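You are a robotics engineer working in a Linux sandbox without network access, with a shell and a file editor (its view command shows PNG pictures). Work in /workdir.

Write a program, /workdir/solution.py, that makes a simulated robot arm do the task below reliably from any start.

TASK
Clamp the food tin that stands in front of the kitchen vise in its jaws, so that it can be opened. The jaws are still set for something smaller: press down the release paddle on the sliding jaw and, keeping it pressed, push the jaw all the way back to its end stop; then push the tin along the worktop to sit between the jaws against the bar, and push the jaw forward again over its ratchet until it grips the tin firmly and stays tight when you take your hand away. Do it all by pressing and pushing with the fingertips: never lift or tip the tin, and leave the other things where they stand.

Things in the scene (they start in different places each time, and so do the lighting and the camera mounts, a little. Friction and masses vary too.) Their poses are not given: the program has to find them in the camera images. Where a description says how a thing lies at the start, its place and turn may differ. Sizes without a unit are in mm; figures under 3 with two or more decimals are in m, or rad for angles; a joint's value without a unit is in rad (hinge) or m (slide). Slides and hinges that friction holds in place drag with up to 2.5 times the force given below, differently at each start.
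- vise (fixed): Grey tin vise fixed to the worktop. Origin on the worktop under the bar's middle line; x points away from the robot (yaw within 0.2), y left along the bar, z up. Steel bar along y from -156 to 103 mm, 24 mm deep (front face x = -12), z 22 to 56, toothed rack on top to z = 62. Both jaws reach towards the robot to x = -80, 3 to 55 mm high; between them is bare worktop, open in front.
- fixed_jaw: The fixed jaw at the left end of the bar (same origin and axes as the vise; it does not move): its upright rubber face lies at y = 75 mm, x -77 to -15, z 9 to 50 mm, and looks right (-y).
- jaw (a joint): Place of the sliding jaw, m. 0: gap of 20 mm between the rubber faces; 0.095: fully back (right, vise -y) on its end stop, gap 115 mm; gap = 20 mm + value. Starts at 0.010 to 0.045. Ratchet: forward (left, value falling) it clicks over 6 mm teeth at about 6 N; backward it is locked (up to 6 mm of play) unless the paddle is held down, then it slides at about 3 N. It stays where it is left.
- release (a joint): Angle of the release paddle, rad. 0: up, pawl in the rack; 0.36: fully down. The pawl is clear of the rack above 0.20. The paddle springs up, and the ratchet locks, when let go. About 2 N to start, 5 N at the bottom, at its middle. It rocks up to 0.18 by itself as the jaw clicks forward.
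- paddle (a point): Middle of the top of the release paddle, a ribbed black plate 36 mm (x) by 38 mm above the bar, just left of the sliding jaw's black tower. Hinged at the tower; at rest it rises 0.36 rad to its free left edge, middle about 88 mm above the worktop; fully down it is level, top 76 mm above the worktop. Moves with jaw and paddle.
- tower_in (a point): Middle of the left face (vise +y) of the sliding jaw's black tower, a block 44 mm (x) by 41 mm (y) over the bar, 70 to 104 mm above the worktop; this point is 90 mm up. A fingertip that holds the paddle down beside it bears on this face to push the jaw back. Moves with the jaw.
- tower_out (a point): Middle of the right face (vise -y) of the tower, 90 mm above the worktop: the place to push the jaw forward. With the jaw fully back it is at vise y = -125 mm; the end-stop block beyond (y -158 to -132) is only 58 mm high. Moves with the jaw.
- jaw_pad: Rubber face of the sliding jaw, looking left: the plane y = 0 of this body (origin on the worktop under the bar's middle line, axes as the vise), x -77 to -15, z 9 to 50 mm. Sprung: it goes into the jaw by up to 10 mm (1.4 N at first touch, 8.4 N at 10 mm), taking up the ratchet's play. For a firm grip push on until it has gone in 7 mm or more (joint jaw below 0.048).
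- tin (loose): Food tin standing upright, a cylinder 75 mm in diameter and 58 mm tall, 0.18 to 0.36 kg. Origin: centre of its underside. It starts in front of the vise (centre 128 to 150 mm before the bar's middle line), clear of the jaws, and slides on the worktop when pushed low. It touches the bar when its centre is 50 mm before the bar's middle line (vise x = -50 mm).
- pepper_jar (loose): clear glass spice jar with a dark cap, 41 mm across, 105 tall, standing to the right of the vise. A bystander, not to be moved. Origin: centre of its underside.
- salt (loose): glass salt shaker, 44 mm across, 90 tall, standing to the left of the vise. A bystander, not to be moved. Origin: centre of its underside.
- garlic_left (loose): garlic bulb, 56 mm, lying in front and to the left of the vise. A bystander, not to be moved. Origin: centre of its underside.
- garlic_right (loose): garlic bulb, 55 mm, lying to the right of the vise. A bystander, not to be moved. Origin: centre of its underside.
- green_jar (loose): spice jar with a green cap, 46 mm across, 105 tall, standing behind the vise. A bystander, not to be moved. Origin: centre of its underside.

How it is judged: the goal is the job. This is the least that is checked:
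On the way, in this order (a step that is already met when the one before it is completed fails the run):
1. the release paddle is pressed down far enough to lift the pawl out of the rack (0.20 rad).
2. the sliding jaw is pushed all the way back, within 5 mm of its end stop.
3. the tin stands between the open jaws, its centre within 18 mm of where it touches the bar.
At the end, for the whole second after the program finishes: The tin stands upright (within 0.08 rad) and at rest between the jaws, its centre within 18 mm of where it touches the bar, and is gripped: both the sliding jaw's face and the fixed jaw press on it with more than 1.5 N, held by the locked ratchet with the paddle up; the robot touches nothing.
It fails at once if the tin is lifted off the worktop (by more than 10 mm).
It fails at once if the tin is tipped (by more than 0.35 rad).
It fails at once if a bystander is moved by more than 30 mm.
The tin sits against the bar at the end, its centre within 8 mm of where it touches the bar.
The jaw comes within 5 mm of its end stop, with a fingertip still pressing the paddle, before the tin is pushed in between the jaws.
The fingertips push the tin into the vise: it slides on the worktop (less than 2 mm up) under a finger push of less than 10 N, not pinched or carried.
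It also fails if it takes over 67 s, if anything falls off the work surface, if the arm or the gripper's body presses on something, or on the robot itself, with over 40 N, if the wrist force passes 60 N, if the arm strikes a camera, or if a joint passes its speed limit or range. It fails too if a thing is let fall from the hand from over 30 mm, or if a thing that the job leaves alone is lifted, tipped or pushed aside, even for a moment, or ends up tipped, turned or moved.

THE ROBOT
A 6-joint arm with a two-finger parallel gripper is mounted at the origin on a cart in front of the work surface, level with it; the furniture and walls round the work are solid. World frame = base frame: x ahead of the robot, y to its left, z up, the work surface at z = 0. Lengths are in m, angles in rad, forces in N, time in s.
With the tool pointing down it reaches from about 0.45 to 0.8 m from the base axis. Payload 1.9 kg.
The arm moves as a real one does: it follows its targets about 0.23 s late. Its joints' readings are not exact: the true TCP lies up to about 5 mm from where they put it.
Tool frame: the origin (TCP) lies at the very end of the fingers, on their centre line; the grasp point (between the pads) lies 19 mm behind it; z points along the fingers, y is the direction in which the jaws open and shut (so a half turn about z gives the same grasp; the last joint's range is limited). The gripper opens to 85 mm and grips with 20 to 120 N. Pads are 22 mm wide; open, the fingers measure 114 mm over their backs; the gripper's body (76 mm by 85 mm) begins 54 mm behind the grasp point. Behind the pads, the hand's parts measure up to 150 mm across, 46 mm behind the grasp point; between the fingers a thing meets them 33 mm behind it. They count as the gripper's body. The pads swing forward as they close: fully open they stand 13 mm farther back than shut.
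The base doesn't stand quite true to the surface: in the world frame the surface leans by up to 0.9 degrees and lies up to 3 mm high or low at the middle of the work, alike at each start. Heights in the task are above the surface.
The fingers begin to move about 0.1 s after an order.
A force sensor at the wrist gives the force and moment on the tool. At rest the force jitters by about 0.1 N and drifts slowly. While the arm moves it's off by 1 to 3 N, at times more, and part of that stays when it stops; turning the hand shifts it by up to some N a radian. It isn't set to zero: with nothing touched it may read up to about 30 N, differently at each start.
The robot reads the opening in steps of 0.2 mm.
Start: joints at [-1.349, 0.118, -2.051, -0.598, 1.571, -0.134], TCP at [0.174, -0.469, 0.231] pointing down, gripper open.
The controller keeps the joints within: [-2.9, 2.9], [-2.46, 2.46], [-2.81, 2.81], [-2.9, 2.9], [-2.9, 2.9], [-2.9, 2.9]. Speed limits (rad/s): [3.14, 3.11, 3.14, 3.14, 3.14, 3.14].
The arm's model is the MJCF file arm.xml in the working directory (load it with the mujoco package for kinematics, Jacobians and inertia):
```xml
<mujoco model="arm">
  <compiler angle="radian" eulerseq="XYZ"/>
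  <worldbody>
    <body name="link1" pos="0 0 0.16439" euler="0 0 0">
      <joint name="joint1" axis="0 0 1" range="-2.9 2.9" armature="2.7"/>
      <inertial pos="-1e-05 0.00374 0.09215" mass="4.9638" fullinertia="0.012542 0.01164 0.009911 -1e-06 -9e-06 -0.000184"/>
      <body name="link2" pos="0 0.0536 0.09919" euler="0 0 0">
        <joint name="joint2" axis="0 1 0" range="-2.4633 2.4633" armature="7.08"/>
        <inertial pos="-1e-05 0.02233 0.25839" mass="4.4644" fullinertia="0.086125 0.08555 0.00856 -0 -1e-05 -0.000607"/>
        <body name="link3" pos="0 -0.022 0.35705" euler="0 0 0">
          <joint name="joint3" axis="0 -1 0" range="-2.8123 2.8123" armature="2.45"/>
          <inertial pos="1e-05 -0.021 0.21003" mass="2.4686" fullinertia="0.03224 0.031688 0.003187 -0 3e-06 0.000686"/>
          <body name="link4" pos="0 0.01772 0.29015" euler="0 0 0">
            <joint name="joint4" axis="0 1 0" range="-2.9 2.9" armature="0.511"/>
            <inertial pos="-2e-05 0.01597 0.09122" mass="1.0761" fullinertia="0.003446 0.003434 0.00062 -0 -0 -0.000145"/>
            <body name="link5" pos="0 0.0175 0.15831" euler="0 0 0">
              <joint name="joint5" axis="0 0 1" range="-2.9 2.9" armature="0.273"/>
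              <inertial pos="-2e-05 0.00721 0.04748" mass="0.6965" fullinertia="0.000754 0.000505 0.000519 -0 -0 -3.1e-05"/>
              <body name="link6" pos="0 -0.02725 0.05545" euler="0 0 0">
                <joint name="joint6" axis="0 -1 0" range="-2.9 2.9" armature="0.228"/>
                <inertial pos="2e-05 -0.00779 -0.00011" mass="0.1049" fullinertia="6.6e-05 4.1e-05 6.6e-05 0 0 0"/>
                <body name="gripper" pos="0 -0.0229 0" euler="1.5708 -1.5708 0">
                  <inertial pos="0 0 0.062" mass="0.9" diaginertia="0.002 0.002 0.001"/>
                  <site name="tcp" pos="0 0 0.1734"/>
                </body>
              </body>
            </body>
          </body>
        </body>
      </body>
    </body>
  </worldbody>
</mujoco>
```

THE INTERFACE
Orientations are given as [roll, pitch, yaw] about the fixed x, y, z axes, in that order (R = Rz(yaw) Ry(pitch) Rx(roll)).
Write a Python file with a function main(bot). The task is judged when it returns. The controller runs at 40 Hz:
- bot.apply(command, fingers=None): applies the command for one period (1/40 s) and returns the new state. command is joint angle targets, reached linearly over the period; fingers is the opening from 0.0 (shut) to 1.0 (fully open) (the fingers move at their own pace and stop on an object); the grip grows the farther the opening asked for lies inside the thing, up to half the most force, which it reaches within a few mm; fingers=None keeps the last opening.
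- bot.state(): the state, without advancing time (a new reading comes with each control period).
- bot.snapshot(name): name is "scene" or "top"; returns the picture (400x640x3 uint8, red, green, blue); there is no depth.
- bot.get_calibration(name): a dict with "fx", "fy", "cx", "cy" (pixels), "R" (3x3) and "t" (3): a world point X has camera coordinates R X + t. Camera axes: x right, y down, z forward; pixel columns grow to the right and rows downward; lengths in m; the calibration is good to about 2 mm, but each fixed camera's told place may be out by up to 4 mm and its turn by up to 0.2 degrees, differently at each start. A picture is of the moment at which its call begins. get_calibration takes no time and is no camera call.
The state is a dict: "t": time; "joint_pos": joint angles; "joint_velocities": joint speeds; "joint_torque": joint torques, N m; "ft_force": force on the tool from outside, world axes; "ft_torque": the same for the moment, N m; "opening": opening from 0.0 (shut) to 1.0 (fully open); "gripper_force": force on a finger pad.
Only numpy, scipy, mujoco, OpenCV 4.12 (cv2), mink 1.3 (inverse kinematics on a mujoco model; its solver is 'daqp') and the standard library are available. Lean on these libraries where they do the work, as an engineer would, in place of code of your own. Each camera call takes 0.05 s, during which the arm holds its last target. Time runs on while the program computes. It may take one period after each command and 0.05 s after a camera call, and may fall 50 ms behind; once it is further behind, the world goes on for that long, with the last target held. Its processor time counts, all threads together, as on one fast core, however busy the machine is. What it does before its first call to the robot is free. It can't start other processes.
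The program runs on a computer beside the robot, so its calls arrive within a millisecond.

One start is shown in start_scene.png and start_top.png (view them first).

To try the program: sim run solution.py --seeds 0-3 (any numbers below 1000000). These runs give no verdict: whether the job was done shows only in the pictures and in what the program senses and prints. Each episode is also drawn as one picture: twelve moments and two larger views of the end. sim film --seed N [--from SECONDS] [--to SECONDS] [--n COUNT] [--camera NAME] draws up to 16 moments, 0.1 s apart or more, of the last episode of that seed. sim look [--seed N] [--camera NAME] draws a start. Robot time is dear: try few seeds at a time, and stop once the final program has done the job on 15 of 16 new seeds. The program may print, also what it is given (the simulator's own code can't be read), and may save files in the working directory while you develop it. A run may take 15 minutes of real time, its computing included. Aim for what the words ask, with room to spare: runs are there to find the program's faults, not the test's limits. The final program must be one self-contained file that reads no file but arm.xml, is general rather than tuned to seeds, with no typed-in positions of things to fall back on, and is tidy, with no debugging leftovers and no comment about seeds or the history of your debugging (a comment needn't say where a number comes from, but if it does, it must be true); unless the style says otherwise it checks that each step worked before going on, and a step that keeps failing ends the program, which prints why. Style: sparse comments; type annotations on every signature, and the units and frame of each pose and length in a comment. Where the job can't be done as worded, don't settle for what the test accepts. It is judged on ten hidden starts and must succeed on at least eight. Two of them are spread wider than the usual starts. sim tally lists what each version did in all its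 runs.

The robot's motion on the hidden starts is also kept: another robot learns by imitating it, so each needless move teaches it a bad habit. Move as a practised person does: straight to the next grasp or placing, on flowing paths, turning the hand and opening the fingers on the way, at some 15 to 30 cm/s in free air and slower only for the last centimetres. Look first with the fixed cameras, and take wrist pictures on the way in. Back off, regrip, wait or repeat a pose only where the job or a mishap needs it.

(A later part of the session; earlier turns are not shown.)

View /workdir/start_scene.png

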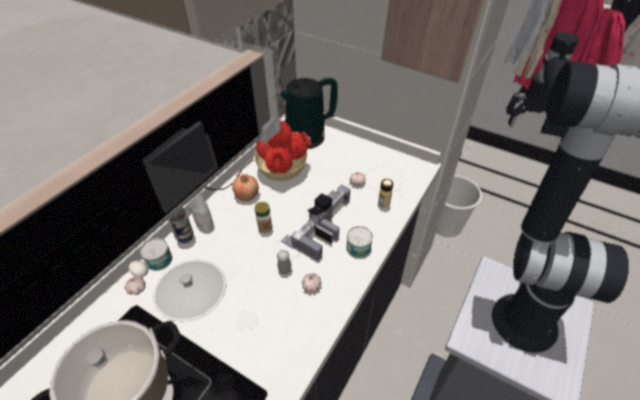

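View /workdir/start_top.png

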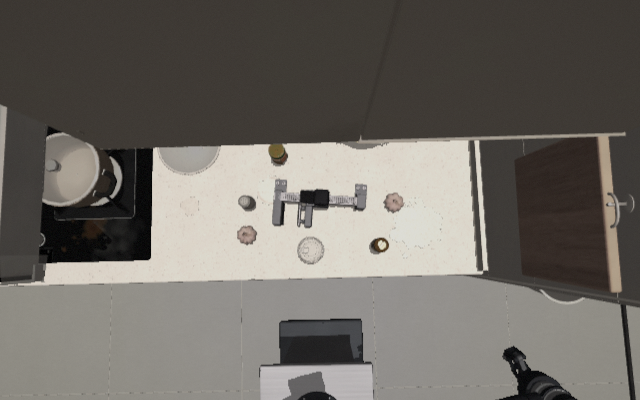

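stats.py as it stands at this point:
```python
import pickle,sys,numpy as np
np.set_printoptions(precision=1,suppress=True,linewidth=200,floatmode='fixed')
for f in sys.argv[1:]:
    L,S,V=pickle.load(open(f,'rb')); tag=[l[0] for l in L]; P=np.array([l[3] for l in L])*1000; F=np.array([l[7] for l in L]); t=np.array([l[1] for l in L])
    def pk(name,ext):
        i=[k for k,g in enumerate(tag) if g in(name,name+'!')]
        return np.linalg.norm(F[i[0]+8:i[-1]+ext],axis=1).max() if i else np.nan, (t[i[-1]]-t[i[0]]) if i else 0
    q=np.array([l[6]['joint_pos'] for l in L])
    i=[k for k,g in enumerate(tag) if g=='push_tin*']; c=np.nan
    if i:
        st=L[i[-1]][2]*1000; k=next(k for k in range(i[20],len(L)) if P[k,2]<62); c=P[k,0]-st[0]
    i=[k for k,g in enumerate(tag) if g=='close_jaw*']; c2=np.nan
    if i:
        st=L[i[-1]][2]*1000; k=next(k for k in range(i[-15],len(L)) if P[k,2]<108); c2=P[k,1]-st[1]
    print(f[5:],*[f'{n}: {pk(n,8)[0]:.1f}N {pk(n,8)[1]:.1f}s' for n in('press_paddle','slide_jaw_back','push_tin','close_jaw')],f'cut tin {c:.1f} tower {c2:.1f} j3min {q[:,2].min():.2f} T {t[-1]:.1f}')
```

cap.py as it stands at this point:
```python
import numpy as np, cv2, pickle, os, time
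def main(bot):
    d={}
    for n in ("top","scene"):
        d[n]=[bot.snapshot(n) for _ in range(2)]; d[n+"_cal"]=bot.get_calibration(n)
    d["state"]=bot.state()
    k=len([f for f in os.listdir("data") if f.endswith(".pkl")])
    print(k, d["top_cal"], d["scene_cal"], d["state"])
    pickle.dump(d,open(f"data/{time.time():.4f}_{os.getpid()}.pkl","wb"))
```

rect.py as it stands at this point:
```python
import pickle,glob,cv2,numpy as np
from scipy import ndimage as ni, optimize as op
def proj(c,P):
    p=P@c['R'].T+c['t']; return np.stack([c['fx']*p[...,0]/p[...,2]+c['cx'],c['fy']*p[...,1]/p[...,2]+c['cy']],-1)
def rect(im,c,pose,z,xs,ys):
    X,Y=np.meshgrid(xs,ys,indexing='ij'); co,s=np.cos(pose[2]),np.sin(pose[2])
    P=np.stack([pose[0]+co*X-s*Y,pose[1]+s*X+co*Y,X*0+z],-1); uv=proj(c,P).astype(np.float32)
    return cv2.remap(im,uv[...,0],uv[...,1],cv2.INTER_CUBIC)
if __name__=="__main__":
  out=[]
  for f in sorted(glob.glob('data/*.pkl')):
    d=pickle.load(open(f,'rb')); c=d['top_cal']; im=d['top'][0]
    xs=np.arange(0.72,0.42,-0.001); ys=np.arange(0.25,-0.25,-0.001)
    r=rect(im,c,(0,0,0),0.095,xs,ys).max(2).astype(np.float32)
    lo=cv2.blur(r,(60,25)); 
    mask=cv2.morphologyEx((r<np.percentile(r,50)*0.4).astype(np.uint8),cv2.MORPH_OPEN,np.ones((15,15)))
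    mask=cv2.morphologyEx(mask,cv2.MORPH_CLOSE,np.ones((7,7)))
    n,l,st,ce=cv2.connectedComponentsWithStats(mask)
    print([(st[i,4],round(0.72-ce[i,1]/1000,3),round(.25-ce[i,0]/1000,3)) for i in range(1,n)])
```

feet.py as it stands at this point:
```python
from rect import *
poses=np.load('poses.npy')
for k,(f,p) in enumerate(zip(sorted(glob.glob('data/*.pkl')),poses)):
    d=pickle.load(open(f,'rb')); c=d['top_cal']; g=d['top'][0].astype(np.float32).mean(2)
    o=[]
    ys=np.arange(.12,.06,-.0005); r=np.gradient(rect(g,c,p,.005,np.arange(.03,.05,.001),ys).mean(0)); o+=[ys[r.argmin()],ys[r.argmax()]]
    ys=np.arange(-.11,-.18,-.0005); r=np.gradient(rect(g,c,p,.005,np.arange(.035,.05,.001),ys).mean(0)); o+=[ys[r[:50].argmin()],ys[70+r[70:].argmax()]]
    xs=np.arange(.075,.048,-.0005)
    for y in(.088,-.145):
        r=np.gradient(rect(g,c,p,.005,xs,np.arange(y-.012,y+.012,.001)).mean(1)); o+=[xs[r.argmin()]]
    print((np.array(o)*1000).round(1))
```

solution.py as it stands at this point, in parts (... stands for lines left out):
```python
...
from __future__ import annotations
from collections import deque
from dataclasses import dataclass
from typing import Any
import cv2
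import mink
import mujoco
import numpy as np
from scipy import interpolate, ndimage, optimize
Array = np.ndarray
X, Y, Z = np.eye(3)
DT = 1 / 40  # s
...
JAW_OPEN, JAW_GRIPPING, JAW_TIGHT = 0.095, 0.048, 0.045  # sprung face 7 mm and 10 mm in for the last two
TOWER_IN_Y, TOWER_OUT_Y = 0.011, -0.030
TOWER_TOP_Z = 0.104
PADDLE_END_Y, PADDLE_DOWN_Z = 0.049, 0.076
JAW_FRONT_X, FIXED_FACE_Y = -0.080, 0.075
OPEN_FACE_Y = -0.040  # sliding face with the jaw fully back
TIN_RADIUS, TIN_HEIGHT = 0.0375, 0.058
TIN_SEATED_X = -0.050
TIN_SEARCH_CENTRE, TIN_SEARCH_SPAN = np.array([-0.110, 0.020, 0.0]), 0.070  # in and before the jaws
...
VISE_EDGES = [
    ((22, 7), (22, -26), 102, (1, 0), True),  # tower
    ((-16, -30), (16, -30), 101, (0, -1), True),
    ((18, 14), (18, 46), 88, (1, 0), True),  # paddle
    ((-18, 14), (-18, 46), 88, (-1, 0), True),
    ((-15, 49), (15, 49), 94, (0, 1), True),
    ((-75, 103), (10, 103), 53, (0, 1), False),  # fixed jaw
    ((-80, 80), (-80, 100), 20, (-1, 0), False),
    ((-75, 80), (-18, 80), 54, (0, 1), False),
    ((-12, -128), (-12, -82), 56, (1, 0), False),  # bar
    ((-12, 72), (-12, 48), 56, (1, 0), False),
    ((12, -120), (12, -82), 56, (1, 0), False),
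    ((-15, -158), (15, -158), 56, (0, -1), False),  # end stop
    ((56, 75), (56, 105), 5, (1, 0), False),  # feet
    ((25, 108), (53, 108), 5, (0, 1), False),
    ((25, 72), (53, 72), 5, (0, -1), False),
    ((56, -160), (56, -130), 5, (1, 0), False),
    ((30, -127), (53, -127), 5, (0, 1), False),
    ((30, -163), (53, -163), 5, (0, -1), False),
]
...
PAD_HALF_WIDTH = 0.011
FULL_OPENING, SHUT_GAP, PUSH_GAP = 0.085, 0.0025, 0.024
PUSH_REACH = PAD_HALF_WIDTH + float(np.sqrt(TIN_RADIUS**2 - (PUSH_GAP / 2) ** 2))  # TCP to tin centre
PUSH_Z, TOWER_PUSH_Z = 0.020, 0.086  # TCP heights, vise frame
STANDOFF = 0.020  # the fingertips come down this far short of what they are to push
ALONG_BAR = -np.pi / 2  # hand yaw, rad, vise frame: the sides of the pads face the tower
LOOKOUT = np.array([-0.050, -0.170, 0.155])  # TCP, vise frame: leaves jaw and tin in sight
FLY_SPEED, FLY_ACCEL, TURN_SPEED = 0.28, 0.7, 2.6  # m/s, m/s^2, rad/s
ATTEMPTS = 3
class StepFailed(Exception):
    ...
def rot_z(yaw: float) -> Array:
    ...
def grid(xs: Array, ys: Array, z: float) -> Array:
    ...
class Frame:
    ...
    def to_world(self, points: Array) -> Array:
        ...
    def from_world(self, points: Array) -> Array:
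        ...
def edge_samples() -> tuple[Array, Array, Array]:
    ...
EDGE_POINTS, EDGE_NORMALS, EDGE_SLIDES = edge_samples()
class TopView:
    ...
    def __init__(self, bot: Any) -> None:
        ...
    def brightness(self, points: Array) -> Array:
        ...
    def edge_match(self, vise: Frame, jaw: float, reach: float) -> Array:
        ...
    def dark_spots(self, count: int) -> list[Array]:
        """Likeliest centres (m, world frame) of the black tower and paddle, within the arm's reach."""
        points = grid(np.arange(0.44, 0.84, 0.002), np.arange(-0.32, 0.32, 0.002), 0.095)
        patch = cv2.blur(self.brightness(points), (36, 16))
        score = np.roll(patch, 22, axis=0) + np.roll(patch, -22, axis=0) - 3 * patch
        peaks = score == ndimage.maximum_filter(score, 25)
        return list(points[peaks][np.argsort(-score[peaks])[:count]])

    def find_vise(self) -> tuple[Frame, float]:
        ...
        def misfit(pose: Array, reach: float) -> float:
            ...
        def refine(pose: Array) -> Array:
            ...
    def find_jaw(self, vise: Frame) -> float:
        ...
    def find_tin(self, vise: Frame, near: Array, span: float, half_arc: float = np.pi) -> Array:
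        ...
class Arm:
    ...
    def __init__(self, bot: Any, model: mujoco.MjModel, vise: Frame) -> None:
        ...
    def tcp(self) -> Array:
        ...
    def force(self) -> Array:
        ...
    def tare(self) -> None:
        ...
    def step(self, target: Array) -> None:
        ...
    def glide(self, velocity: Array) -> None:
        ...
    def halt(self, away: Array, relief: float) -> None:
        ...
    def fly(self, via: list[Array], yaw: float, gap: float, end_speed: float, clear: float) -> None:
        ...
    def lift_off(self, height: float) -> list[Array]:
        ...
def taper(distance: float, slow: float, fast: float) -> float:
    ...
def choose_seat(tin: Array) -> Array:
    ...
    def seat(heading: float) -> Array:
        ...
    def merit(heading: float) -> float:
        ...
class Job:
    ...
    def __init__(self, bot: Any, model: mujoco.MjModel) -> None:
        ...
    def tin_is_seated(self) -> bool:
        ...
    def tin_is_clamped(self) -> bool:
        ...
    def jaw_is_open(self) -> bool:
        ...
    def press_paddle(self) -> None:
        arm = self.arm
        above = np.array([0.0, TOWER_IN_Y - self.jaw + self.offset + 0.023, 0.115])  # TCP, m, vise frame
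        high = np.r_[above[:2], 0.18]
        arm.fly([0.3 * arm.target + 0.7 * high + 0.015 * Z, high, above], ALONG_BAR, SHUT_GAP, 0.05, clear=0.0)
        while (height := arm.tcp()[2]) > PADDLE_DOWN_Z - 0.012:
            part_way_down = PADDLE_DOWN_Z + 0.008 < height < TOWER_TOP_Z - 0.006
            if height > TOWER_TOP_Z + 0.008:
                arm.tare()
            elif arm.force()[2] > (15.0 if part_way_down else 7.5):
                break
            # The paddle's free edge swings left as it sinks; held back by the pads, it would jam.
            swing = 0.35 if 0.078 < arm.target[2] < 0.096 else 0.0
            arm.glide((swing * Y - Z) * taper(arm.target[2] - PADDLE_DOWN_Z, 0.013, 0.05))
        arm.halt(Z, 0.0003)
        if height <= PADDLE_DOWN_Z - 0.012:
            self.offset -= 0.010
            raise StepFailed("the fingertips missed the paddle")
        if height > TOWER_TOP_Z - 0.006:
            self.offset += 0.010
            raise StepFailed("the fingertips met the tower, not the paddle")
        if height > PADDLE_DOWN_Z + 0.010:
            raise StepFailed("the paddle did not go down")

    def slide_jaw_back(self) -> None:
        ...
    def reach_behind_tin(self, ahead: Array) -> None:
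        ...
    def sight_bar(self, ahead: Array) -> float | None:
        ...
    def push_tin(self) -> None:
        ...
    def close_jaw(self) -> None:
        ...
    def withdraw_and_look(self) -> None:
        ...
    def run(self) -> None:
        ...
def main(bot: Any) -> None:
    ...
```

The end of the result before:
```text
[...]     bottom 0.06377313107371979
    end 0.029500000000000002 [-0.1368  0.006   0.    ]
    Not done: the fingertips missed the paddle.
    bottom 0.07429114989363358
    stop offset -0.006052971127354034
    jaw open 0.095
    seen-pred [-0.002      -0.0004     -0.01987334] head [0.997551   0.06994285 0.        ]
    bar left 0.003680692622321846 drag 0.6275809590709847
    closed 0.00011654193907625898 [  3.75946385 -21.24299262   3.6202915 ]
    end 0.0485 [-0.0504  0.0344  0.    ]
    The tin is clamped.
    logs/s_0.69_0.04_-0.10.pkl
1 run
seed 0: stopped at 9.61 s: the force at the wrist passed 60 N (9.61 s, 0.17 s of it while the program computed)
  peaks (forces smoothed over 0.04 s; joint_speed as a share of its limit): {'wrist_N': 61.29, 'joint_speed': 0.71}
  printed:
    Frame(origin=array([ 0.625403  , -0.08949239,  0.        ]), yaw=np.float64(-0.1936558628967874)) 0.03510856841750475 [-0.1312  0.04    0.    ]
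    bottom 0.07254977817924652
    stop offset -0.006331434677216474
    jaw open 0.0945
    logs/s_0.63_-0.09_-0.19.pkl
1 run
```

```bash
cd /workdir; sed -i 's/ALONG_BAR, SHUT_GAP, 0.05, clear=0.0)/ALONG_BAR, SHUT_GAP, 0.028, clear=0.0)/; s/PADDLE_DOWN_Z, 0.013, 0.05))/PADDLE_DOWN_Z, 0.013, 0.028))/' work.py; grep -v '# DEV' work.py > solution.py
python - <<'E'
import numpy as np, solution as s
for x in(-.122,-.128,-.15):
  for y in(-.015,-.005,.005,.02,.045,.055,.062):
    t=np.array([x,y,0]); e=s.choose_seat(t); X,Y,_=np.linspace(t,e,99).T
    print(x,y,round(e[1]*1000,1),round(np.arctan2(e[1]-y,e[0]-x),2),round(1000*np.hypot((-.08-X).clip(0),np.minimum(.075-Y,Y+.04)).min()-37.5,1),end=' | ')
  print()
E
rm logs/s_*; cat work.py tail.py > dev.py; cp dev.py f1.py; cat >> f1.py <<'E'
_i=Job.__init__
def _init(s,*a): _i(s,*a); s.offset=-0.022
Job.__init__=_init
E
sim run f1.py --seeds 3 | grep -v -e drawn -e match; rm logs/s_*; sim run dev.py --seeds 10-15 | grep -v -e drawn; python stats.py logs/s_*
```

```text
-0.122 -0.015 31.1 0.57 6.2 | -0.122 -0.005 26.3 0.41 11.2 | -0.122 0.005 13.7 0.12 12.2 | -0.122 0.02 20.0 0.0 17.5 | -0.122 0.045 6.6 -0.49 8.7 | -0.122 0.055 5.7 -0.6 2.7 | -0.122 0.062 12.7 -0.6 -3.1 | 
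-0.128 -0.015 29.7 0.52 7.8 | -0.128 -0.005 24.4 0.36 12.2 | -0.128 0.005 12.8 0.1 12.1 | -0.128 0.02 20.0 0.0 17.5 | -0.128 0.045 8.3 -0.44 10.1 | -0.128 0.055 3.9 -0.58 5.5 | -0.128 0.062 8.6 -0.6 0.3 | 
-0.15 -0.015 24.9 0.38 11.7 | -0.15 -0.005 18.4 0.23 12.5 | -0.15 0.005 12.0 0.07 12.3 | -0.15 0.02 20.0 0.0 17.5 | -0.15 0.045 13.0 -0.31 12.4 | -0.15 0.055 7.9 -0.44 10.4 | -0.15 0.062 6.1 -0.51 8.0 | 
seed 3: ran (22.18 s, 0.38 s of it while the program computed)
  peaks (forces smoothed over 0.04 s; joint_speed as a share of its limit): {'wrist_N': 39.96, 'joint_speed': 0.67}
  printed:
    Frame(origin=array([0.69010358, 0.04335878, 0.        ]), yaw=np.float64(0.03331183721484349)) 0.013573132209297992 [-0.1484  0.01    0.    ]
    bottom 0.1020589668096778
    end 0.0135 [-0.1484  0.01    0.    ]
    Not done: the fingertips met the tower, not the paddle.
    bottom 0.07431700607838815
    stop offset -0.0028560359807077718
    jaw open 0.0955
    seen-pred [-0.0036     -0.0032     -0.01985222] head [1. 0. 0.]
    bar left 0.0015402965709471195 drag 0.6637000786773685
    closed 0.00021756794727496864 [  6.27049995 -21.64683217   1.05971339]
    end 0.0495 [-0.0516  0.0328  0.    ]
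    The tin is clamped.
    logs/s_0.69_0.04_0.03.pkl
1 run
seed 10: ran (19.27 s, 0.28 s of it while the program computed)
  peaks (forces smoothed over 0.04 s; joint_speed as a share of its limit): {'wrist_N': 23.54, 'joint_speed': 0.58}
  printed:
    tin match 0.7109812
    Frame(origin=array([0.60755956, 0.07409993, 0.        ]), yaw=np.float64(-0.05153583059592902)) 0.01898443249678775 [-0.1324  0.0308  0.    ]
    bottom 0.07501784438557624
    stop offset -0.007627380950295998
    jaw match 0.703693
    jaw open 0.096
    tin match 0.6564772
    seen-pred [-0.0016   -0.0024   -0.019853] head [ 0.9939561 -0.1097783  0.       ]
    bar left 0.0008715492884656117 drag 0.3605252903703695
    closed 9.133624528787077e-05 [ -0.08761822 -21.81141563   9.81461101]
    jaw match 0.76686096
    tin match 0.42131832
    end 0.0495 [-0.0512  0.032   0.    ]
    The tin is clamped.
    logs/s_0.61_0.07_-0.05.pkl
seed 11: ran (18.22 s, 0.25 s of it while the program computed)
  peaks (forces smoothed over 0.04 s; joint_speed as a share of its limit): {'wrist_N': 22.21, 'joint_speed': 0.51}
  printed:
    tin match 0.5028585
    Frame(origin=array([ 0.61140339, -0.05597861,  0.        ]), yaw=np.float64(-0.18710301837837567)) 0.041323237137629226 [-0.1484  0.0424  0.    ]
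    bottom 0.07296448700190603
    stop offset -0.0029402854707618886
    jaw match 0.82579845
    jaw open 0.0945
    tin match 0.689806
    seen-pred [-0.0104     -0.0024     -0.02114715] head [ 0.9637709  -0.26673144  0.        ]
    bar left 0.0031065601253355 drag 0.4691720124136876
    closed 9.990899919816443e-05 [  2.53401003 -21.29778282   6.18656602]
    jaw match 0.9080823
    tin match 0.35558486
    end 0.048 [-0.0504  0.0336  0.    ]
    The tin is clamped.
    logs/s_0.61_-0.06_-0.19.pkl
seed 12: ran (19.14 s, 0.27 s of it while the program computed)
  peaks (forces smoothed over 0.04 s; joint_speed as a share of its limit): {'wrist_N': 25.74, 'joint_speed': 0.56}
  printed:
    tin match 0.69016695
    Frame(origin=array([0.60762468, 0.06258166, 0.        ]), yaw=np.float64(-0.16909958969682662)) 0.012607468153269887 [-0.1484  0.0328  0.    ]
    bottom 0.07496581137053884
    stop offset -0.007657787661740745
    jaw match 0.9019154
    jaw open 0.0955
    tin match 0.8258937
    seen-pred [-0.0044     -0.0048     -0.01986858] head [ 0.99280864 -0.11971221  0.        ]
    bar left 0.0023260150191642542 drag 0.5011139311616641
    closed 0.0001466877527915439 [-11.91785284 -20.83119211   7.67201852]
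    jaw match 0.94402635
    tin match 0.5382816
    end 0.0495 [-0.0504  0.034   0.    ]
    The tin is clamped.
    logs/s_0.61_0.06_-0.17.pkl
seed 13: ran (18.56 s, 0.26 s of it while the program computed)
  peaks (forces smoothed over 0.04 s; joint_speed as a share of its limit): {'wrist_N': 29.74, 'joint_speed': 0.61}
  printed:
    tin match 0.49119008
    Frame(origin=array([ 0.68098362, -0.04679333,  0.        ]), yaw=np.float64(0.06450886535909231)) 0.04211987802949258 [-0.1396  0.0328  0.    ]
    bottom 0.0728500435679229
    stop offset -0.006653362892179146
    jaw match 0.7326025
    jaw open 0.0955
    tin match 0.80898255
    seen-pred [-0.0012     -0.002      -0.01989115] head [ 0.99156189 -0.12963414  0.        ]
    bar left 0.0018463045210517504 drag 0.25659479859281703
    closed 0.00019282836033586437 [ 14.59695996 -21.7722227  -12.31387821]
    jaw match 0.8820271
    tin match 0.49508134
    end 0.0485 [-0.052  0.034  0.   ]
    The tin is clamped.
    logs/s_0.68_-0.05_0.06.pkl
seed 14: ran (20.2 s, 0.28 s of it while the program computed)
  peaks (forces smoothed over 0.04 s; joint_speed as a share of its limit): {'wrist_N': 30.31, 'joint_speed': 0.61}
  printed:
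    tin match 0.55944365
    Frame(origin=array([ 0.6470433, -0.0980428,  0.       ]), yaw=np.float64(0.002830550798733676)) 0.024985139161314087 [-0.1392  0.0324  0.    ]
    bottom 0.0724697375007976
    stop offset -0.011656120043598645
    jaw match 0.6195799
    jaw open 0.0965
    tin match 0.53532994
    seen-pred [ 0.0016     0.0032    -0.0198495] head [ 0.99156189 -0.12963414  0.        ]
    bar left -0.003431478297595006 drag 0.2523171594004277
    closed 0.0002070767768115045 [ 15.40301586 -21.65146166 -13.60414628]
    jaw match 0.73483783
    tin match 0.43757737
    end 0.0495 [-0.0504  0.0396  0.    ]
    The tin is clamped.
    logs/s_0.65_-0.10_0.00.pkl
seed 15: ran (1.49 s, 0.14 s of it while the program computed)
  peaks (forces smoothed over 0.04 s; joint_speed as a share of its limit): {'wrist_N': 0.02, 'joint_speed': 0.0}
  printed:
    Stopped: the vise is not recognised in the top picture.
6 run
s_0.61_-0.06_-0.19.pkl press_paddle: 19.6N 2.0s slide_jaw_back: 22.6N 2.0s push_tin: 5.2N 3.6s close_jaw: 22.7N 2.1s cut tin nan tower 5.7 j3min -2.56 T 16.8
s_0.61_0.06_-0.17.pkl press_paddle: 18.5N 1.9s slide_jaw_back: 18.6N 2.7s push_tin: 5.1N 3.6s close_jaw: 26.4N 2.0s cut tin nan tower 4.8 j3min -2.53 T 17.7
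s_0.61_0.07_-0.05.pkl press_paddle: 19.3N 1.9s slide_jaw_back: 21.5N 2.6s push_tin: 5.2N 3.8s close_jaw: 24.7N 2.1s cut tin nan tower 4.6 j3min -2.52 T 17.8
s_0.65_-0.10_0.00.pkl press_paddle: 16.1N 2.1s slide_jaw_back: 26.9N 2.5s push_tin: 6.4N 5.1s close_jaw: 31.8N 2.0s cut tin nan tower 7.5 j3min -2.44 T 18.7
s_0.68_-0.05_0.06.pkl press_paddle: 16.3N 2.0s slide_jaw_back: 26.0N 2.1s push_tin: 6.1N 3.6s close_jaw: 30.4N 2.2s cut tin nan tower 7.9 j3min -2.35 T 17.1
```

```bash
cd /workdir; sed -i '/print(k/d' cap.py; sim run cap.py --seeds 16-47 | grep -c ran; cat > pv.py <<'E'
import pickle,glob,numpy as np,cv2,io,contextlib,time
import work as w
from rect import rect
class B:
    def __init__(s,im,c): s.im,s.c=im,c
    def snapshot(s,n): return s.im
    def get_calibration(s,n): return s.c
if __name__=="__main__":
  out=[]
  for k,f in enumerate(sorted(glob.glob('data/*.pkl'))):
    d=pickle.load(open(f,'rb')); v=w.TopView(B(d['top'][0],d['top_cal'])); t=time.time()
    try: fr,j=v.find_vise()
    except w.StepFailed as e: print(k,'FAIL',np.round(v.dark_spots(6),2)[:,:2].tolist()); continue
    o=io.StringIO()
    with contextlib.redirect_stdout(o): c=v.find_tin(fr,w.TIN_SEARCH_CENTRE,w.TIN_SEARCH_SPAN)
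    sp=v.dark_spots(6); rank=np.argmin([np.linalg.norm((s-fr.to_world(np.array([0,.01-j,0])))[:2]) for s in sp])
    print(k,fr.origin[:2].round(3),round(fr.yaw,2),round(j,4),'fit %.2f'%v.edge_match(fr,j,.002).mean(),'rank',rank,c[:2].round(4),o.getvalue().strip(),'%.2fs'%(time.time()-t))
    im=rect(d['top'][0],v.cal,(*fr.origin[:2],fr.yaw),0.058,np.arange(.07,-.2,-.0012),np.arange(.13,-.18,-.0012))[...,::-1].copy()
    px=lambda x,y:(int((.13-y)/.0012),int((.07-x)/.0012))
    cv2.circle(im,px(*c[:2]),int(.0375/.0012),(0,0,255),1)
    cv2.rectangle(im,px(.012,.103),px(-.012,-.156),(0,255,0),1);cv2.rectangle(im,px(-.012,.075),px(-.08,.055-j),(0,255,0),1)
    out.append(im)
  out+=[out[0]*0]*(-len(out)%8)
  cv2.imwrite('all.png',np.vstack([np.hstack(out[i:i+8]) for i in range(0,len(out),8)]))
E
python pv.py; python - <<'E'
import pickle,numpy as np,cv2
from rect import rect
r=[]
for f in('logs/s_0.65_-0.10_0.00.pkl','logs/s_0.61_-0.06_-0.19.pkl'):
    L,S,V=pickle.load(open(f,'rb'))
    r.append(np.hstack([rect(s[1],s[2],(V[0][0],V[0][1],V[1]),0.058,np.arange(x+.06,x-.06,-.00025),np.arange(.09,-.03,-.00025))[:480,:480,::-1] for s,x in((S[0],-.14),(S[2],-.08),(S[3],-.05))]))
cv2.imwrite('r.png',np.vstack(r))
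E
```

View /workdir/r.png

```text
32
0 [ 0.625 -0.089] -0.19 0.0351 fit 0.75 rank 0 [-0.1312  0.04  ] tin match 0.61103725 0.19s
1 [ 0.669 -0.032] 0.06 0.0135 fit 0.75 rank 0 [-0.1436  0.036 ] tin match 0.63813025 0.19s
2 [0.69  0.043] 0.03 0.0136 fit 0.83 rank 0 [-0.1484  0.01  ] tin match 0.73838097 0.19s
3 [0.685 0.044] -0.1 0.0294 fit 0.74 rank 2 [-0.1368  0.006 ] tin match 0.67364424 0.18s
4 [ 0.61 -0.01] -0.09 0.0425 fit 0.80 rank 1 [-0.1468  0.0108] tin match 0.68595797 0.19s
5 [0.599 0.135] -0.17 0.0254 fit 0.66 rank 0 [-0.136   0.0068] tin match 0.8416994 0.18s
6 [ 0.667 -0.035] -0.09 0.0416 fit 0.68 rank 3 [-0.132   0.0068] tin match 0.56356865 0.18s
7 [ 0.643 -0.003] -0.08 0.0127 fit 0.80 rank 0 [-0.1312  0.026 ] tin match 0.56676406 0.18s
8 [0.608 0.074] -0.05 0.019 fit 0.73 rank 0 [-0.1324  0.0308] tin match 0.7109812 0.19s
9 [0.682 0.06 ] 0.04 0.0194 fit 0.77 rank 2 [-0.14    0.0344] tin match 0.82869023 0.19s
10 [ 0.611 -0.056] -0.19 0.0413 fit 0.72 rank 0 [-0.1484  0.0424] tin match 0.5028585 0.19s
11 [0.632 0.089] 0.05 0.0373 fit 0.76 rank 0 [-0.1476  0.0224] tin match 0.7920576 0.22s
12 [0.608 0.063] -0.17 0.0126 fit 0.75 rank 0 [-0.1484  0.0328] tin match 0.69016695 0.19s
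13 [ 0.681 -0.047] 0.06 0.0421 fit 0.76 rank 0 [-0.1396  0.0328] tin match 0.49119008 0.19s
14 [ 0.647 -0.098] 0.0 0.025 fit 0.65 rank 0 [-0.1392  0.0324] tin match 0.55944365 0.19s
15 FAIL [[0.8, -0.32], [0.8, -0.32], [0.81, 0.21], [0.81, 0.08], [0.8, -0.07], [0.61, -0.12]]
16 [0.689 0.023] -0.05 0.024 fit 0.73 rank 0 [-0.1472  0.0084] tin match 0.643578 0.18s
17 [ 0.626 -0.097] -0.19 0.0237 fit 0.79 rank 0 [-0.1412  0.0124] tin match 0.65716285 0.19s
18 [0.596 0.121] -0.09 0.0189 fit 0.71 rank 0 [-0.1324  0.026 ] tin match 0.8311241 0.18s
19 [0.658 0.096] -0.17 0.0258 fit 0.75 rank 2 [-0.1428  0.0284] tin match 0.8049372 0.18s
20 [ 0.597 -0.028] -0.12 0.0426 fit 0.53 rank 0 [-0.1328  0.0036] tin match 0.5597916 0.18s
21 FAIL [[0.8, -0.32], [0.8, -0.32], [0.8, -0.06], [0.8, 0.05], [0.8, 0.16], [0.8, 0.24]]
22 [0.66  0.049] -0.17 0.0192 fit 0.68 rank 0 [-0.1464  0.018 ] tin match 0.7871433 0.18s
23 [0.685 0.007] -0.11 0.0419 fit 0.61 rank 0 [-0.1356  0.0148] tin match 0.55967134 0.18s
24 FAIL [[0.8, 0.18], [0.8, 0.21], [0.8, 0.1], [0.8, -0.25], [0.8, -0.32], [0.8, -0.32]]
25 [0.62  0.033] -0.01 0.0431 fit 0.58 rank 2 [-0.1376  0.0468] tin match 0.5438395 0.20s
26 [ 0.636 -0.096] -0.01 0.0353 fit 0.74 rank 0 [-0.1432  0.0236] tin match 0.59003323 0.19s
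27 [0.694 0.015] -0.12 0.0196 fit 0.79 rank 2 [-0.1352  0.0124] tin match 0.6644573 0.18s
28 [0.646 0.05 ] -0.15 0.0302 fit 0.79 rank 3 [-0.1516  0.0224] tin match 0.6872805 0.19s
29 [0.632 0.006] -0.09 0.0185 fit 0.83 rank 0 [-0.148   0.0076] tin match 0.46234736 0.20s
30 FAIL [[0.81, 0.06], [0.81, 0.0], [0.81, 0.2], [0.81, -0.3], [0.64, -0.03], [0.55, -0.19]]
31 [0.602 0.088] -0.02 0.0435 fit 0.63 rank 3 [-0.1304  0.0112] tin match 0.39823517 0.18s
32 [0.661 0.077] -0.03 0.0257 fit 0.70 rank 0 [-0.1444  0.0312] tin match 0.7938408 0.18s
33 [0.577 0.081] -0.12 0.0261 fit 0.65 rank 0 [-0.1316 -0.0096] tin match 0.61332524 0.18s
34 FAIL [[0.8, -0.06], [0.8, -0.15], [0.8, 0.13], [0.8, -0.32], [0.8, -0.32], [0.63, -0.08]]
35 [0.66  0.042] 0.13 0.0259 fit 0.70 rank 0 [-0.1492  0.0268] tin match 0.63953084 0.19s
36 FAIL [[0.8, -0.02], [0.8, 0.13], [0.8, -0.3], [0.8, -0.27], [0.8, 0.26], [0.64, 0.1]]
37 [ 0.606 -0.027] 0.16 0.0189 fit 0.75 rank 0 [-0.1416  0.0344] tin match 0.6782587 0.19s
38 FAIL [[0.8, -0.04], [0.8, 0.21], [0.8, -0.32], [0.8, -0.32], [0.59, -0.11], [0.8, 0.32]]
39 [ 0.614 -0.028] -0.07 0.0181 fit 0.74 rank 0 [-0.1356  0.0348] tin match 0.6091004 0.19s
40 FAIL [[0.8, 0.21], [0.8, -0.26], [0.8, -0.07], [0.8, 0.32], [0.8, 0.08], [0.61, -0.01]]
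41 FAIL [[0.81, -0.03], [0.81, -0.28], [0.81, -0.32], [0.81, -0.32], [0.81, 0.13], [0.81, 0.25]]
42 [0.6   0.103] 0.16 0.0375 fit 0.73 rank 3 [-0.13   -0.0048] tin match 0.7701621 0.18s
43 [0.693 0.027] -0.08 0.012 fit 0.82 rank 0 [-0.1388  0.0248] tin match 0.64037204 0.19s
44 [ 0.638 -0.026] 0.16 0.0291 fit 0.69 rank 0 [-0.1512  0.0356] tin match 0.5011988 0.19s
45 [0.658 0.021] 0.06 0.0132 fit 0.78 rank 0 [-0.128  -0.0096] tin match 0.5171159 0.19s
46 [0.672 0.002] 0.19 0.036 fit 0.64 rank 0 [-0.1488  0.0416] tin match 0.53281116 0.19s
47 [0.605 0.051] -0.16 0.0374 fit 0.72 rank 0 [-0.128   0.0028] tin match 0.7709957 0.19s
```

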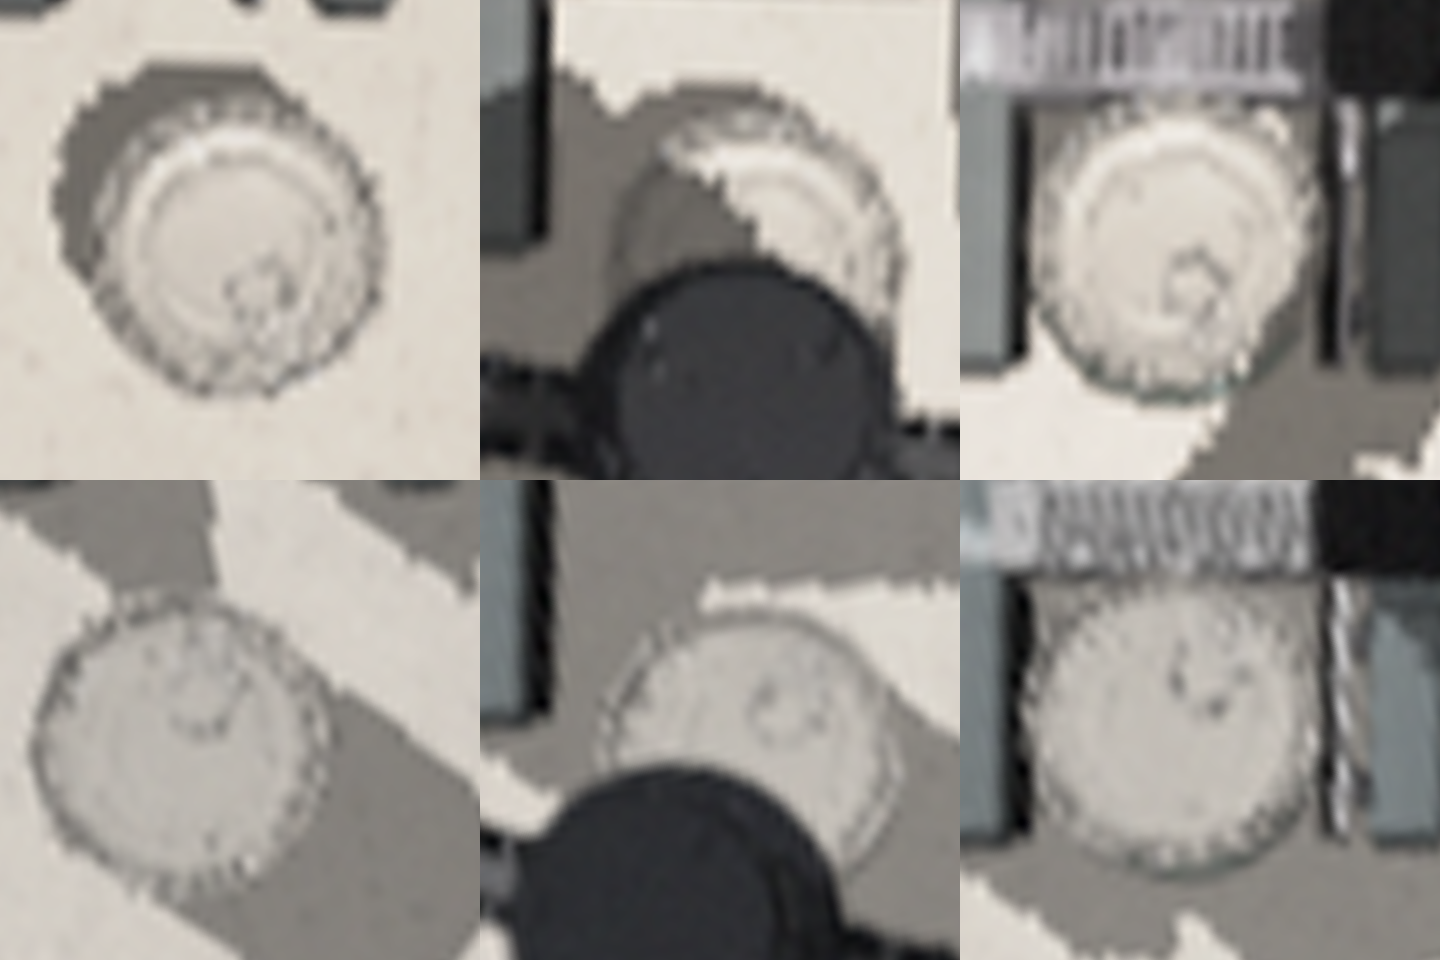

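```bash
cd /workdir; python - <<'E'
s=open('work.py').read()
def R(x,y):
    global s
    assert s.count(x)==1,x
    s=s.replace(x,y)
R('''        points = grid(np.arange(0.44, 0.84, 0.002), np.arange(-0.32, 0.32, 0.002), 0.095)
        patch = cv2.blur(self.brightness(points), (36, 16))
        score = np.roll(patch, 22, axis=0) + np.roll(patch, -22, axis=0) - 3 * patch
        peaks = score == ndimage.maximum_filter(score, 25)
        return list(points[peaks][np.argsort(-score[peaks])[:count]])
''','''        points = grid(np.arange(0.45, 0.80, 0.002), np.arange(-0.32, 0.32, 0.002), 0.095)
        before, patch, behind = (cv2.blur(self.brightness(points + dx * X), (36, 16)) for dx in (-0.044, 0.0, 0.044))
        score = (before + behind) / 2 + np.minimum(before, behind) - 3 * patch
        peaks = score == ndimage.maximum_filter(score, 25)
        return list(points[peaks][np.argsort(-score[peaks])[:count]])
''')
open('work.py','w').write(s)
E
python pv.py | cut -c1-110
cat > pt.py <<'E'
import pickle,glob,numpy as np,io,contextlib
import work as w
from pv import B
T=np.tanh
V={'old':lambda l,r,o,i:(T((l-r)/25)+T((o-r)/25))/2,
 'a':lambda l,r,o,i:(T((l-r)/20)+T(abs(o-r)/20))/2,
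 'b':lambda l,r,o,i:(T((l-r)/20)+T((o-r)/20).clip(0))/2-T(abs(i-l)/60)/2,
 'c':lambda l,r,o,i:(T((l-r)/20)+T((o-r)/20))/2-T(abs(i-l)/60)/2,
 'd':lambda l,r,o,i:(2*T((l-r)/20)+T((o-r)/20))/3,
 'e':lambda l,r,o,i:(T((i-r)/20)+T((l-r)/20)+T((o-r)/20))/3,
}
def ev(v,fr,cen,span,arc):
    a=np.linspace(-arc,arc,48,endpoint=False); sp=np.c_[np.cos(a),np.sin(a),0*a]
    st=np.arange(-span,span+.0001,.002); C=w.grid(cen[0]+st,cen[1]+st,.058).reshape(-1,3)
    S=[v.brightness(fr.to_world(C[:,None]+(.0375+o)*sp)) for o in(-.005,-.001,.004,-.010)]
    out=[]
    for n,f in V.items():
        m=f(*S).mean(1); c=C[m.argmax()]; k=np.linalg.norm(C-c,axis=1)>.011; out.append([c[0]*1000,c[1]*1000,m.max(),m[k].max()])
    return np.array(out)
res={'start':[],'end':[],'mid':[]}
for f in sorted(glob.glob('data/*.pkl')):
    d=pickle.load(open(f,'rb')); v=w.TopView(B(d['top'][0],d['top_cal'])); fr,j=v.find_vise(); res['start'].append(ev(v,fr,(-.11,.02),.07,np.pi))
for f in sorted(glob.glob('logs/s_*')):
    L,S,Vv=pickle.load(open(f,'rb')); fr=w.Frame(*Vv)
    res['end'].append(ev(w.TopView(B(*S[-1][1:3])),fr,(-.11,.02),.07,np.pi))
    h=L[S[2][3]-1][3]; e=[l for l in L if l[0]=='push_tin!'][0][3]; true=-.05-(e[0]-h[0])
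    r=ev(w.TopView(B(*S[2][1:3])),fr,(h[0]+.046,h[1]+.003),.018,1.2); r[:,0]-=true*1000; res['mid'].append(r)
for k,r in res.items():
    r=np.array(r); print(k)
    for i,n in enumerate(V): print(n,'min true %.2f max false %.2f min margin %.2f'%(r[:,i,2].min(),r[:,i,3].max(),(r[:,i,2]-r[:,i,3]).min()), np.abs(r[:,i,:2]-r[:,0,:2]).max().round(1) if k=='start' else r[:,i,0].round(1))
E
python pt.py
```

View /workdir/all.png

```text
0 [ 0.625 -0.089] -0.19 0.0351 fit 0.75 rank 0 [-0.1312  0.04  ] tin match 0.61096305 0.21s
1 [ 0.669 -0.032] 0.06 0.0135 fit 0.75 rank 0 [-0.1436  0.036 ] tin match 0.63813025 0.20s
2 [0.69  0.043] 0.03 0.0136 fit 0.83 rank 0 [-0.1484  0.01  ] tin match 0.73838097 0.19s
3 [0.685 0.044] -0.1 0.0294 fit 0.74 rank 0 [-0.1368  0.006 ] tin match 0.67366904 0.21s
4 [ 0.61 -0.01] -0.09 0.0425 fit 0.80 rank 0 [-0.1468  0.0108] tin match 0.68595797 0.20s
5 [0.599 0.135] -0.17 0.0254 fit 0.66 rank 0 [-0.136   0.0068] tin match 0.84136146 0.20s
6 [ 0.667 -0.035] -0.09 0.0417 fit 0.68 rank 0 [-0.132   0.0068] tin match 0.5636627 0.20s
7 [ 0.643 -0.003] -0.08 0.0127 fit 0.80 rank 0 [-0.1312  0.026 ] tin match 0.56675893 0.20s
8 [0.608 0.074] -0.05 0.019 fit 0.73 rank 0 [-0.1324  0.0308] tin match 0.7109812 0.20s
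9 [0.682 0.06 ] 0.04 0.0194 fit 0.77 rank 0 [-0.14    0.0344] tin match 0.8288447 0.21s
10 [ 0.611 -0.056] -0.19 0.0414 fit 0.72 rank 0 [-0.1484  0.0424] tin match 0.5029082 0.20s
11 [0.632 0.089] 0.05 0.0373 fit 0.76 rank 0 [-0.1476  0.0224] tin match 0.7921815 0.20s
12 [0.608 0.063] -0.17 0.0126 fit 0.75 rank 0 [-0.1484  0.0328] tin match 0.69016695 0.19s
13 [ 0.681 -0.047] 0.06 0.0421 fit 0.76 rank 0 [-0.1396  0.0328] tin match 0.49119008 0.19s
14 [ 0.647 -0.098] 0.0 0.025 fit 0.65 rank 0 [-0.1392  0.0324] tin match 0.5593633 0.21s
15 [ 0.612 -0.1  ] -0.0 0.025 fit 0.73 rank 0 [-0.1396  0.0452] tin match 0.55712694 0.22s
16 [0.689 0.023] -0.05 0.024 fit 0.73 rank 0 [-0.1472  0.0084] tin match 0.64411044 0.19s
17 [ 0.626 -0.097] -0.19 0.0236 fit 0.79 rank 0 [-0.1412  0.0124] tin match 0.65719295 0.19s
18 [0.596 0.121] -0.09 0.0189 fit 0.71 rank 0 [-0.1324  0.026 ] tin match 0.8312917 0.20s
19 [0.658 0.096] -0.17 0.0259 fit 0.75 rank 0 [-0.1428  0.0284] tin match 0.8050085 0.19s
20 [ 0.597 -0.028] -0.12 0.0426 fit 0.53 rank 0 [-0.1328  0.0036] tin match 0.55981666 0.20s
21 [0.71  0.037] -0.13 0.0321 fit 0.58 rank 0 [-0.138   0.0024] tin match 0.6306805 0.19s
22 [0.66  0.049] -0.17 0.0192 fit 0.68 rank 0 [-0.1464  0.018 ] tin match 0.7871433 0.18s
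23 [0.685 0.007] -0.11 0.0419 fit 0.61 rank 0 [-0.1356  0.0148] tin match 0.55959505 0.19s
24 [ 0.602 -0.126] 0.11 0.0242 fit 0.72 rank 0 [-0.1368  0.0316] tin match 0.5902092 0.19s
25 [0.62  0.033] -0.01 0.0431 fit 0.58 rank 0 [-0.1376  0.0468] tin match 0.5438395 0.20s
26 [ 0.636 -0.096] -0.01 0.0354 fit 0.74 rank 0 [-0.1432  0.0236] tin match 0.58991426 0.19s
27 [0.694 0.015] -0.12 0.0196 fit 0.79 rank 0 [-0.1352  0.0124] tin match 0.6646131 0.20s
28 [0.646 0.05 ] -0.15 0.0302 fit 0.79 rank 0 [-0.1516  0.0224] tin match 0.68706006 0.21s
29 [0.632 0.006] -0.09 0.0185 fit 0.83 rank 0 [-0.148   0.0076] tin match 0.46234736 0.20s
30 [0.649 0.003] -0.01 0.0363 fit 0.73 rank 0 [-0.138  -0.0124] tin match 0.65994006 0.20s
31 [0.602 0.088] -0.02 0.0435 fit 0.63 rank 0 [-0.1304  0.0112] tin match 0.3981038 0.19s
32 [0.661 0.077] -0.03 0.0257 fit 0.70 rank 0 [-0.1444  0.0312] tin match 0.7938408 0.18s
33 [0.577 0.081] -0.12 0.0261 fit 0.65 rank 0 [-0.1316 -0.0096] tin match 0.6137557 0.20s
34 [ 0.632 -0.068] 0.18 0.0183 fit 0.68 rank 0 [-0.146  -0.0172] tin match 0.5319819 0.19s
35 [0.66  0.042] 0.13 0.0259 fit 0.70 rank 0 [-0.1492  0.0268] tin match 0.63947564 0.20s
36 [0.647 0.116] -0.04 0.0185 fit 0.71 rank 0 [-0.1368  0.0148] tin match 0.7707904 0.19s
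37 [ 0.606 -0.027] 0.16 0.0189 fit 0.75 rank 0 [-0.1416  0.0344] tin match 0.6782587 0.20s
38 [ 0.593 -0.092] 0.06 0.0238 fit 0.70 rank 0 [-0.1288 -0.0164] tin match 0.5972053 0.21s
39 [ 0.614 -0.028] -0.07 0.0181 fit 0.74 rank 0 [-0.1356  0.0348] tin match 0.60892516 0.21s
40 [0.614 0.009] 0.13 0.0189 fit 0.73 rank 0 [-0.132   0.0052] tin match 0.62587976 0.19s
41 [0.623 0.075] -0.02 0.0323 fit 0.64 rank 0 [-0.1332  0.0276] tin match 0.75925136 0.20s
42 [0.6   0.103] 0.16 0.0376 fit 0.73 rank 0 [-0.13   -0.0048] tin match 0.7700799 0.20s
43 [0.693 0.027] -0.08 0.012 fit 0.82 rank 0 [-0.1388  0.0248] tin match 0.64037204 0.20s
44 [ 0.638 -0.026] 0.16 0.0291 fit 0.69 rank 0 [-0.1512  0.0356] tin match 0.5011988 0.19s
45 [0.658 0.021] 0.06 0.0131 fit 0.78 rank 0 [-0.128  -0.0096] tin match 0.5172445 0.20s
46 [0.672 0.002] 0.19 0.036 fit 0.64 rank 0 [-0.1488  0.0416] tin match 0.5328455 0.20s
47 [0.605 0.051] -0.16 0.0374 fit 0.72 rank 0 [-0.128   0.0028] tin match 0.7710218 0.19s
start
old min true 0.39 max false 0.39 min margin 0.12 0.0
a min true 0.50 max false 0.64 min margin 0.00 90.0
b min true 0.28 max false 0.33 min margin 0.06 2.0
c min true 0.28 max false 0.22 min margin 0.09 2.0
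d min true 0.34 max false 0.42 min margin 0.10 2.0
e min true 0.55 max false 0.48 min margin 0.21 2.0
end
old min true 0.37 max false 0.21 min margin 0.17 [-50. -50. -50. -52. -52.]
a min true 0.76 max false 0.68 min margin 0.11 [-52. -50. -50. -52. -52.]
b min true 0.40 max false 0.25 min margin 0.15 [-50. -50. -50. -50. -52.]
c min true 0.21 max false 0.13 min margin 0.08 [-50. -50. -50. -50. -52.]
d min true 0.52 max false 0.29 min margin 0.23 [-50. -50. -50. -52. -52.]
e min true 0.56 max false 0.31 min margin 0.29 [-50. -50. -50. -52. -52.]
mid
old min true 0.54 max false 0.46 min margin 0.09 [-3.4 -2.1 -1.5  3.7 -2.7]
a min true 0.75 max false 0.62 min margin 0.13 [-3.4 -2.1 -3.5 -4.3 -2.7]
b min true 0.51 max false 0.41 min margin 0.10 [-3.4 -2.1 -3.5 -4.3 -2.7]
c min true 0.40 max false 0.38 min margin 0.03 [-3.4 -2.1 -3.5  3.7 -2.7]
d min true 0.56 max false 0.54 min margin 0.02 [-3.4 -2.1 -1.5 -4.3 -2.7]
e min true 0.58 max false 0.55 min margin 0.03 [-3.4 -2.1 -1.5  3.7 -2.7]
```

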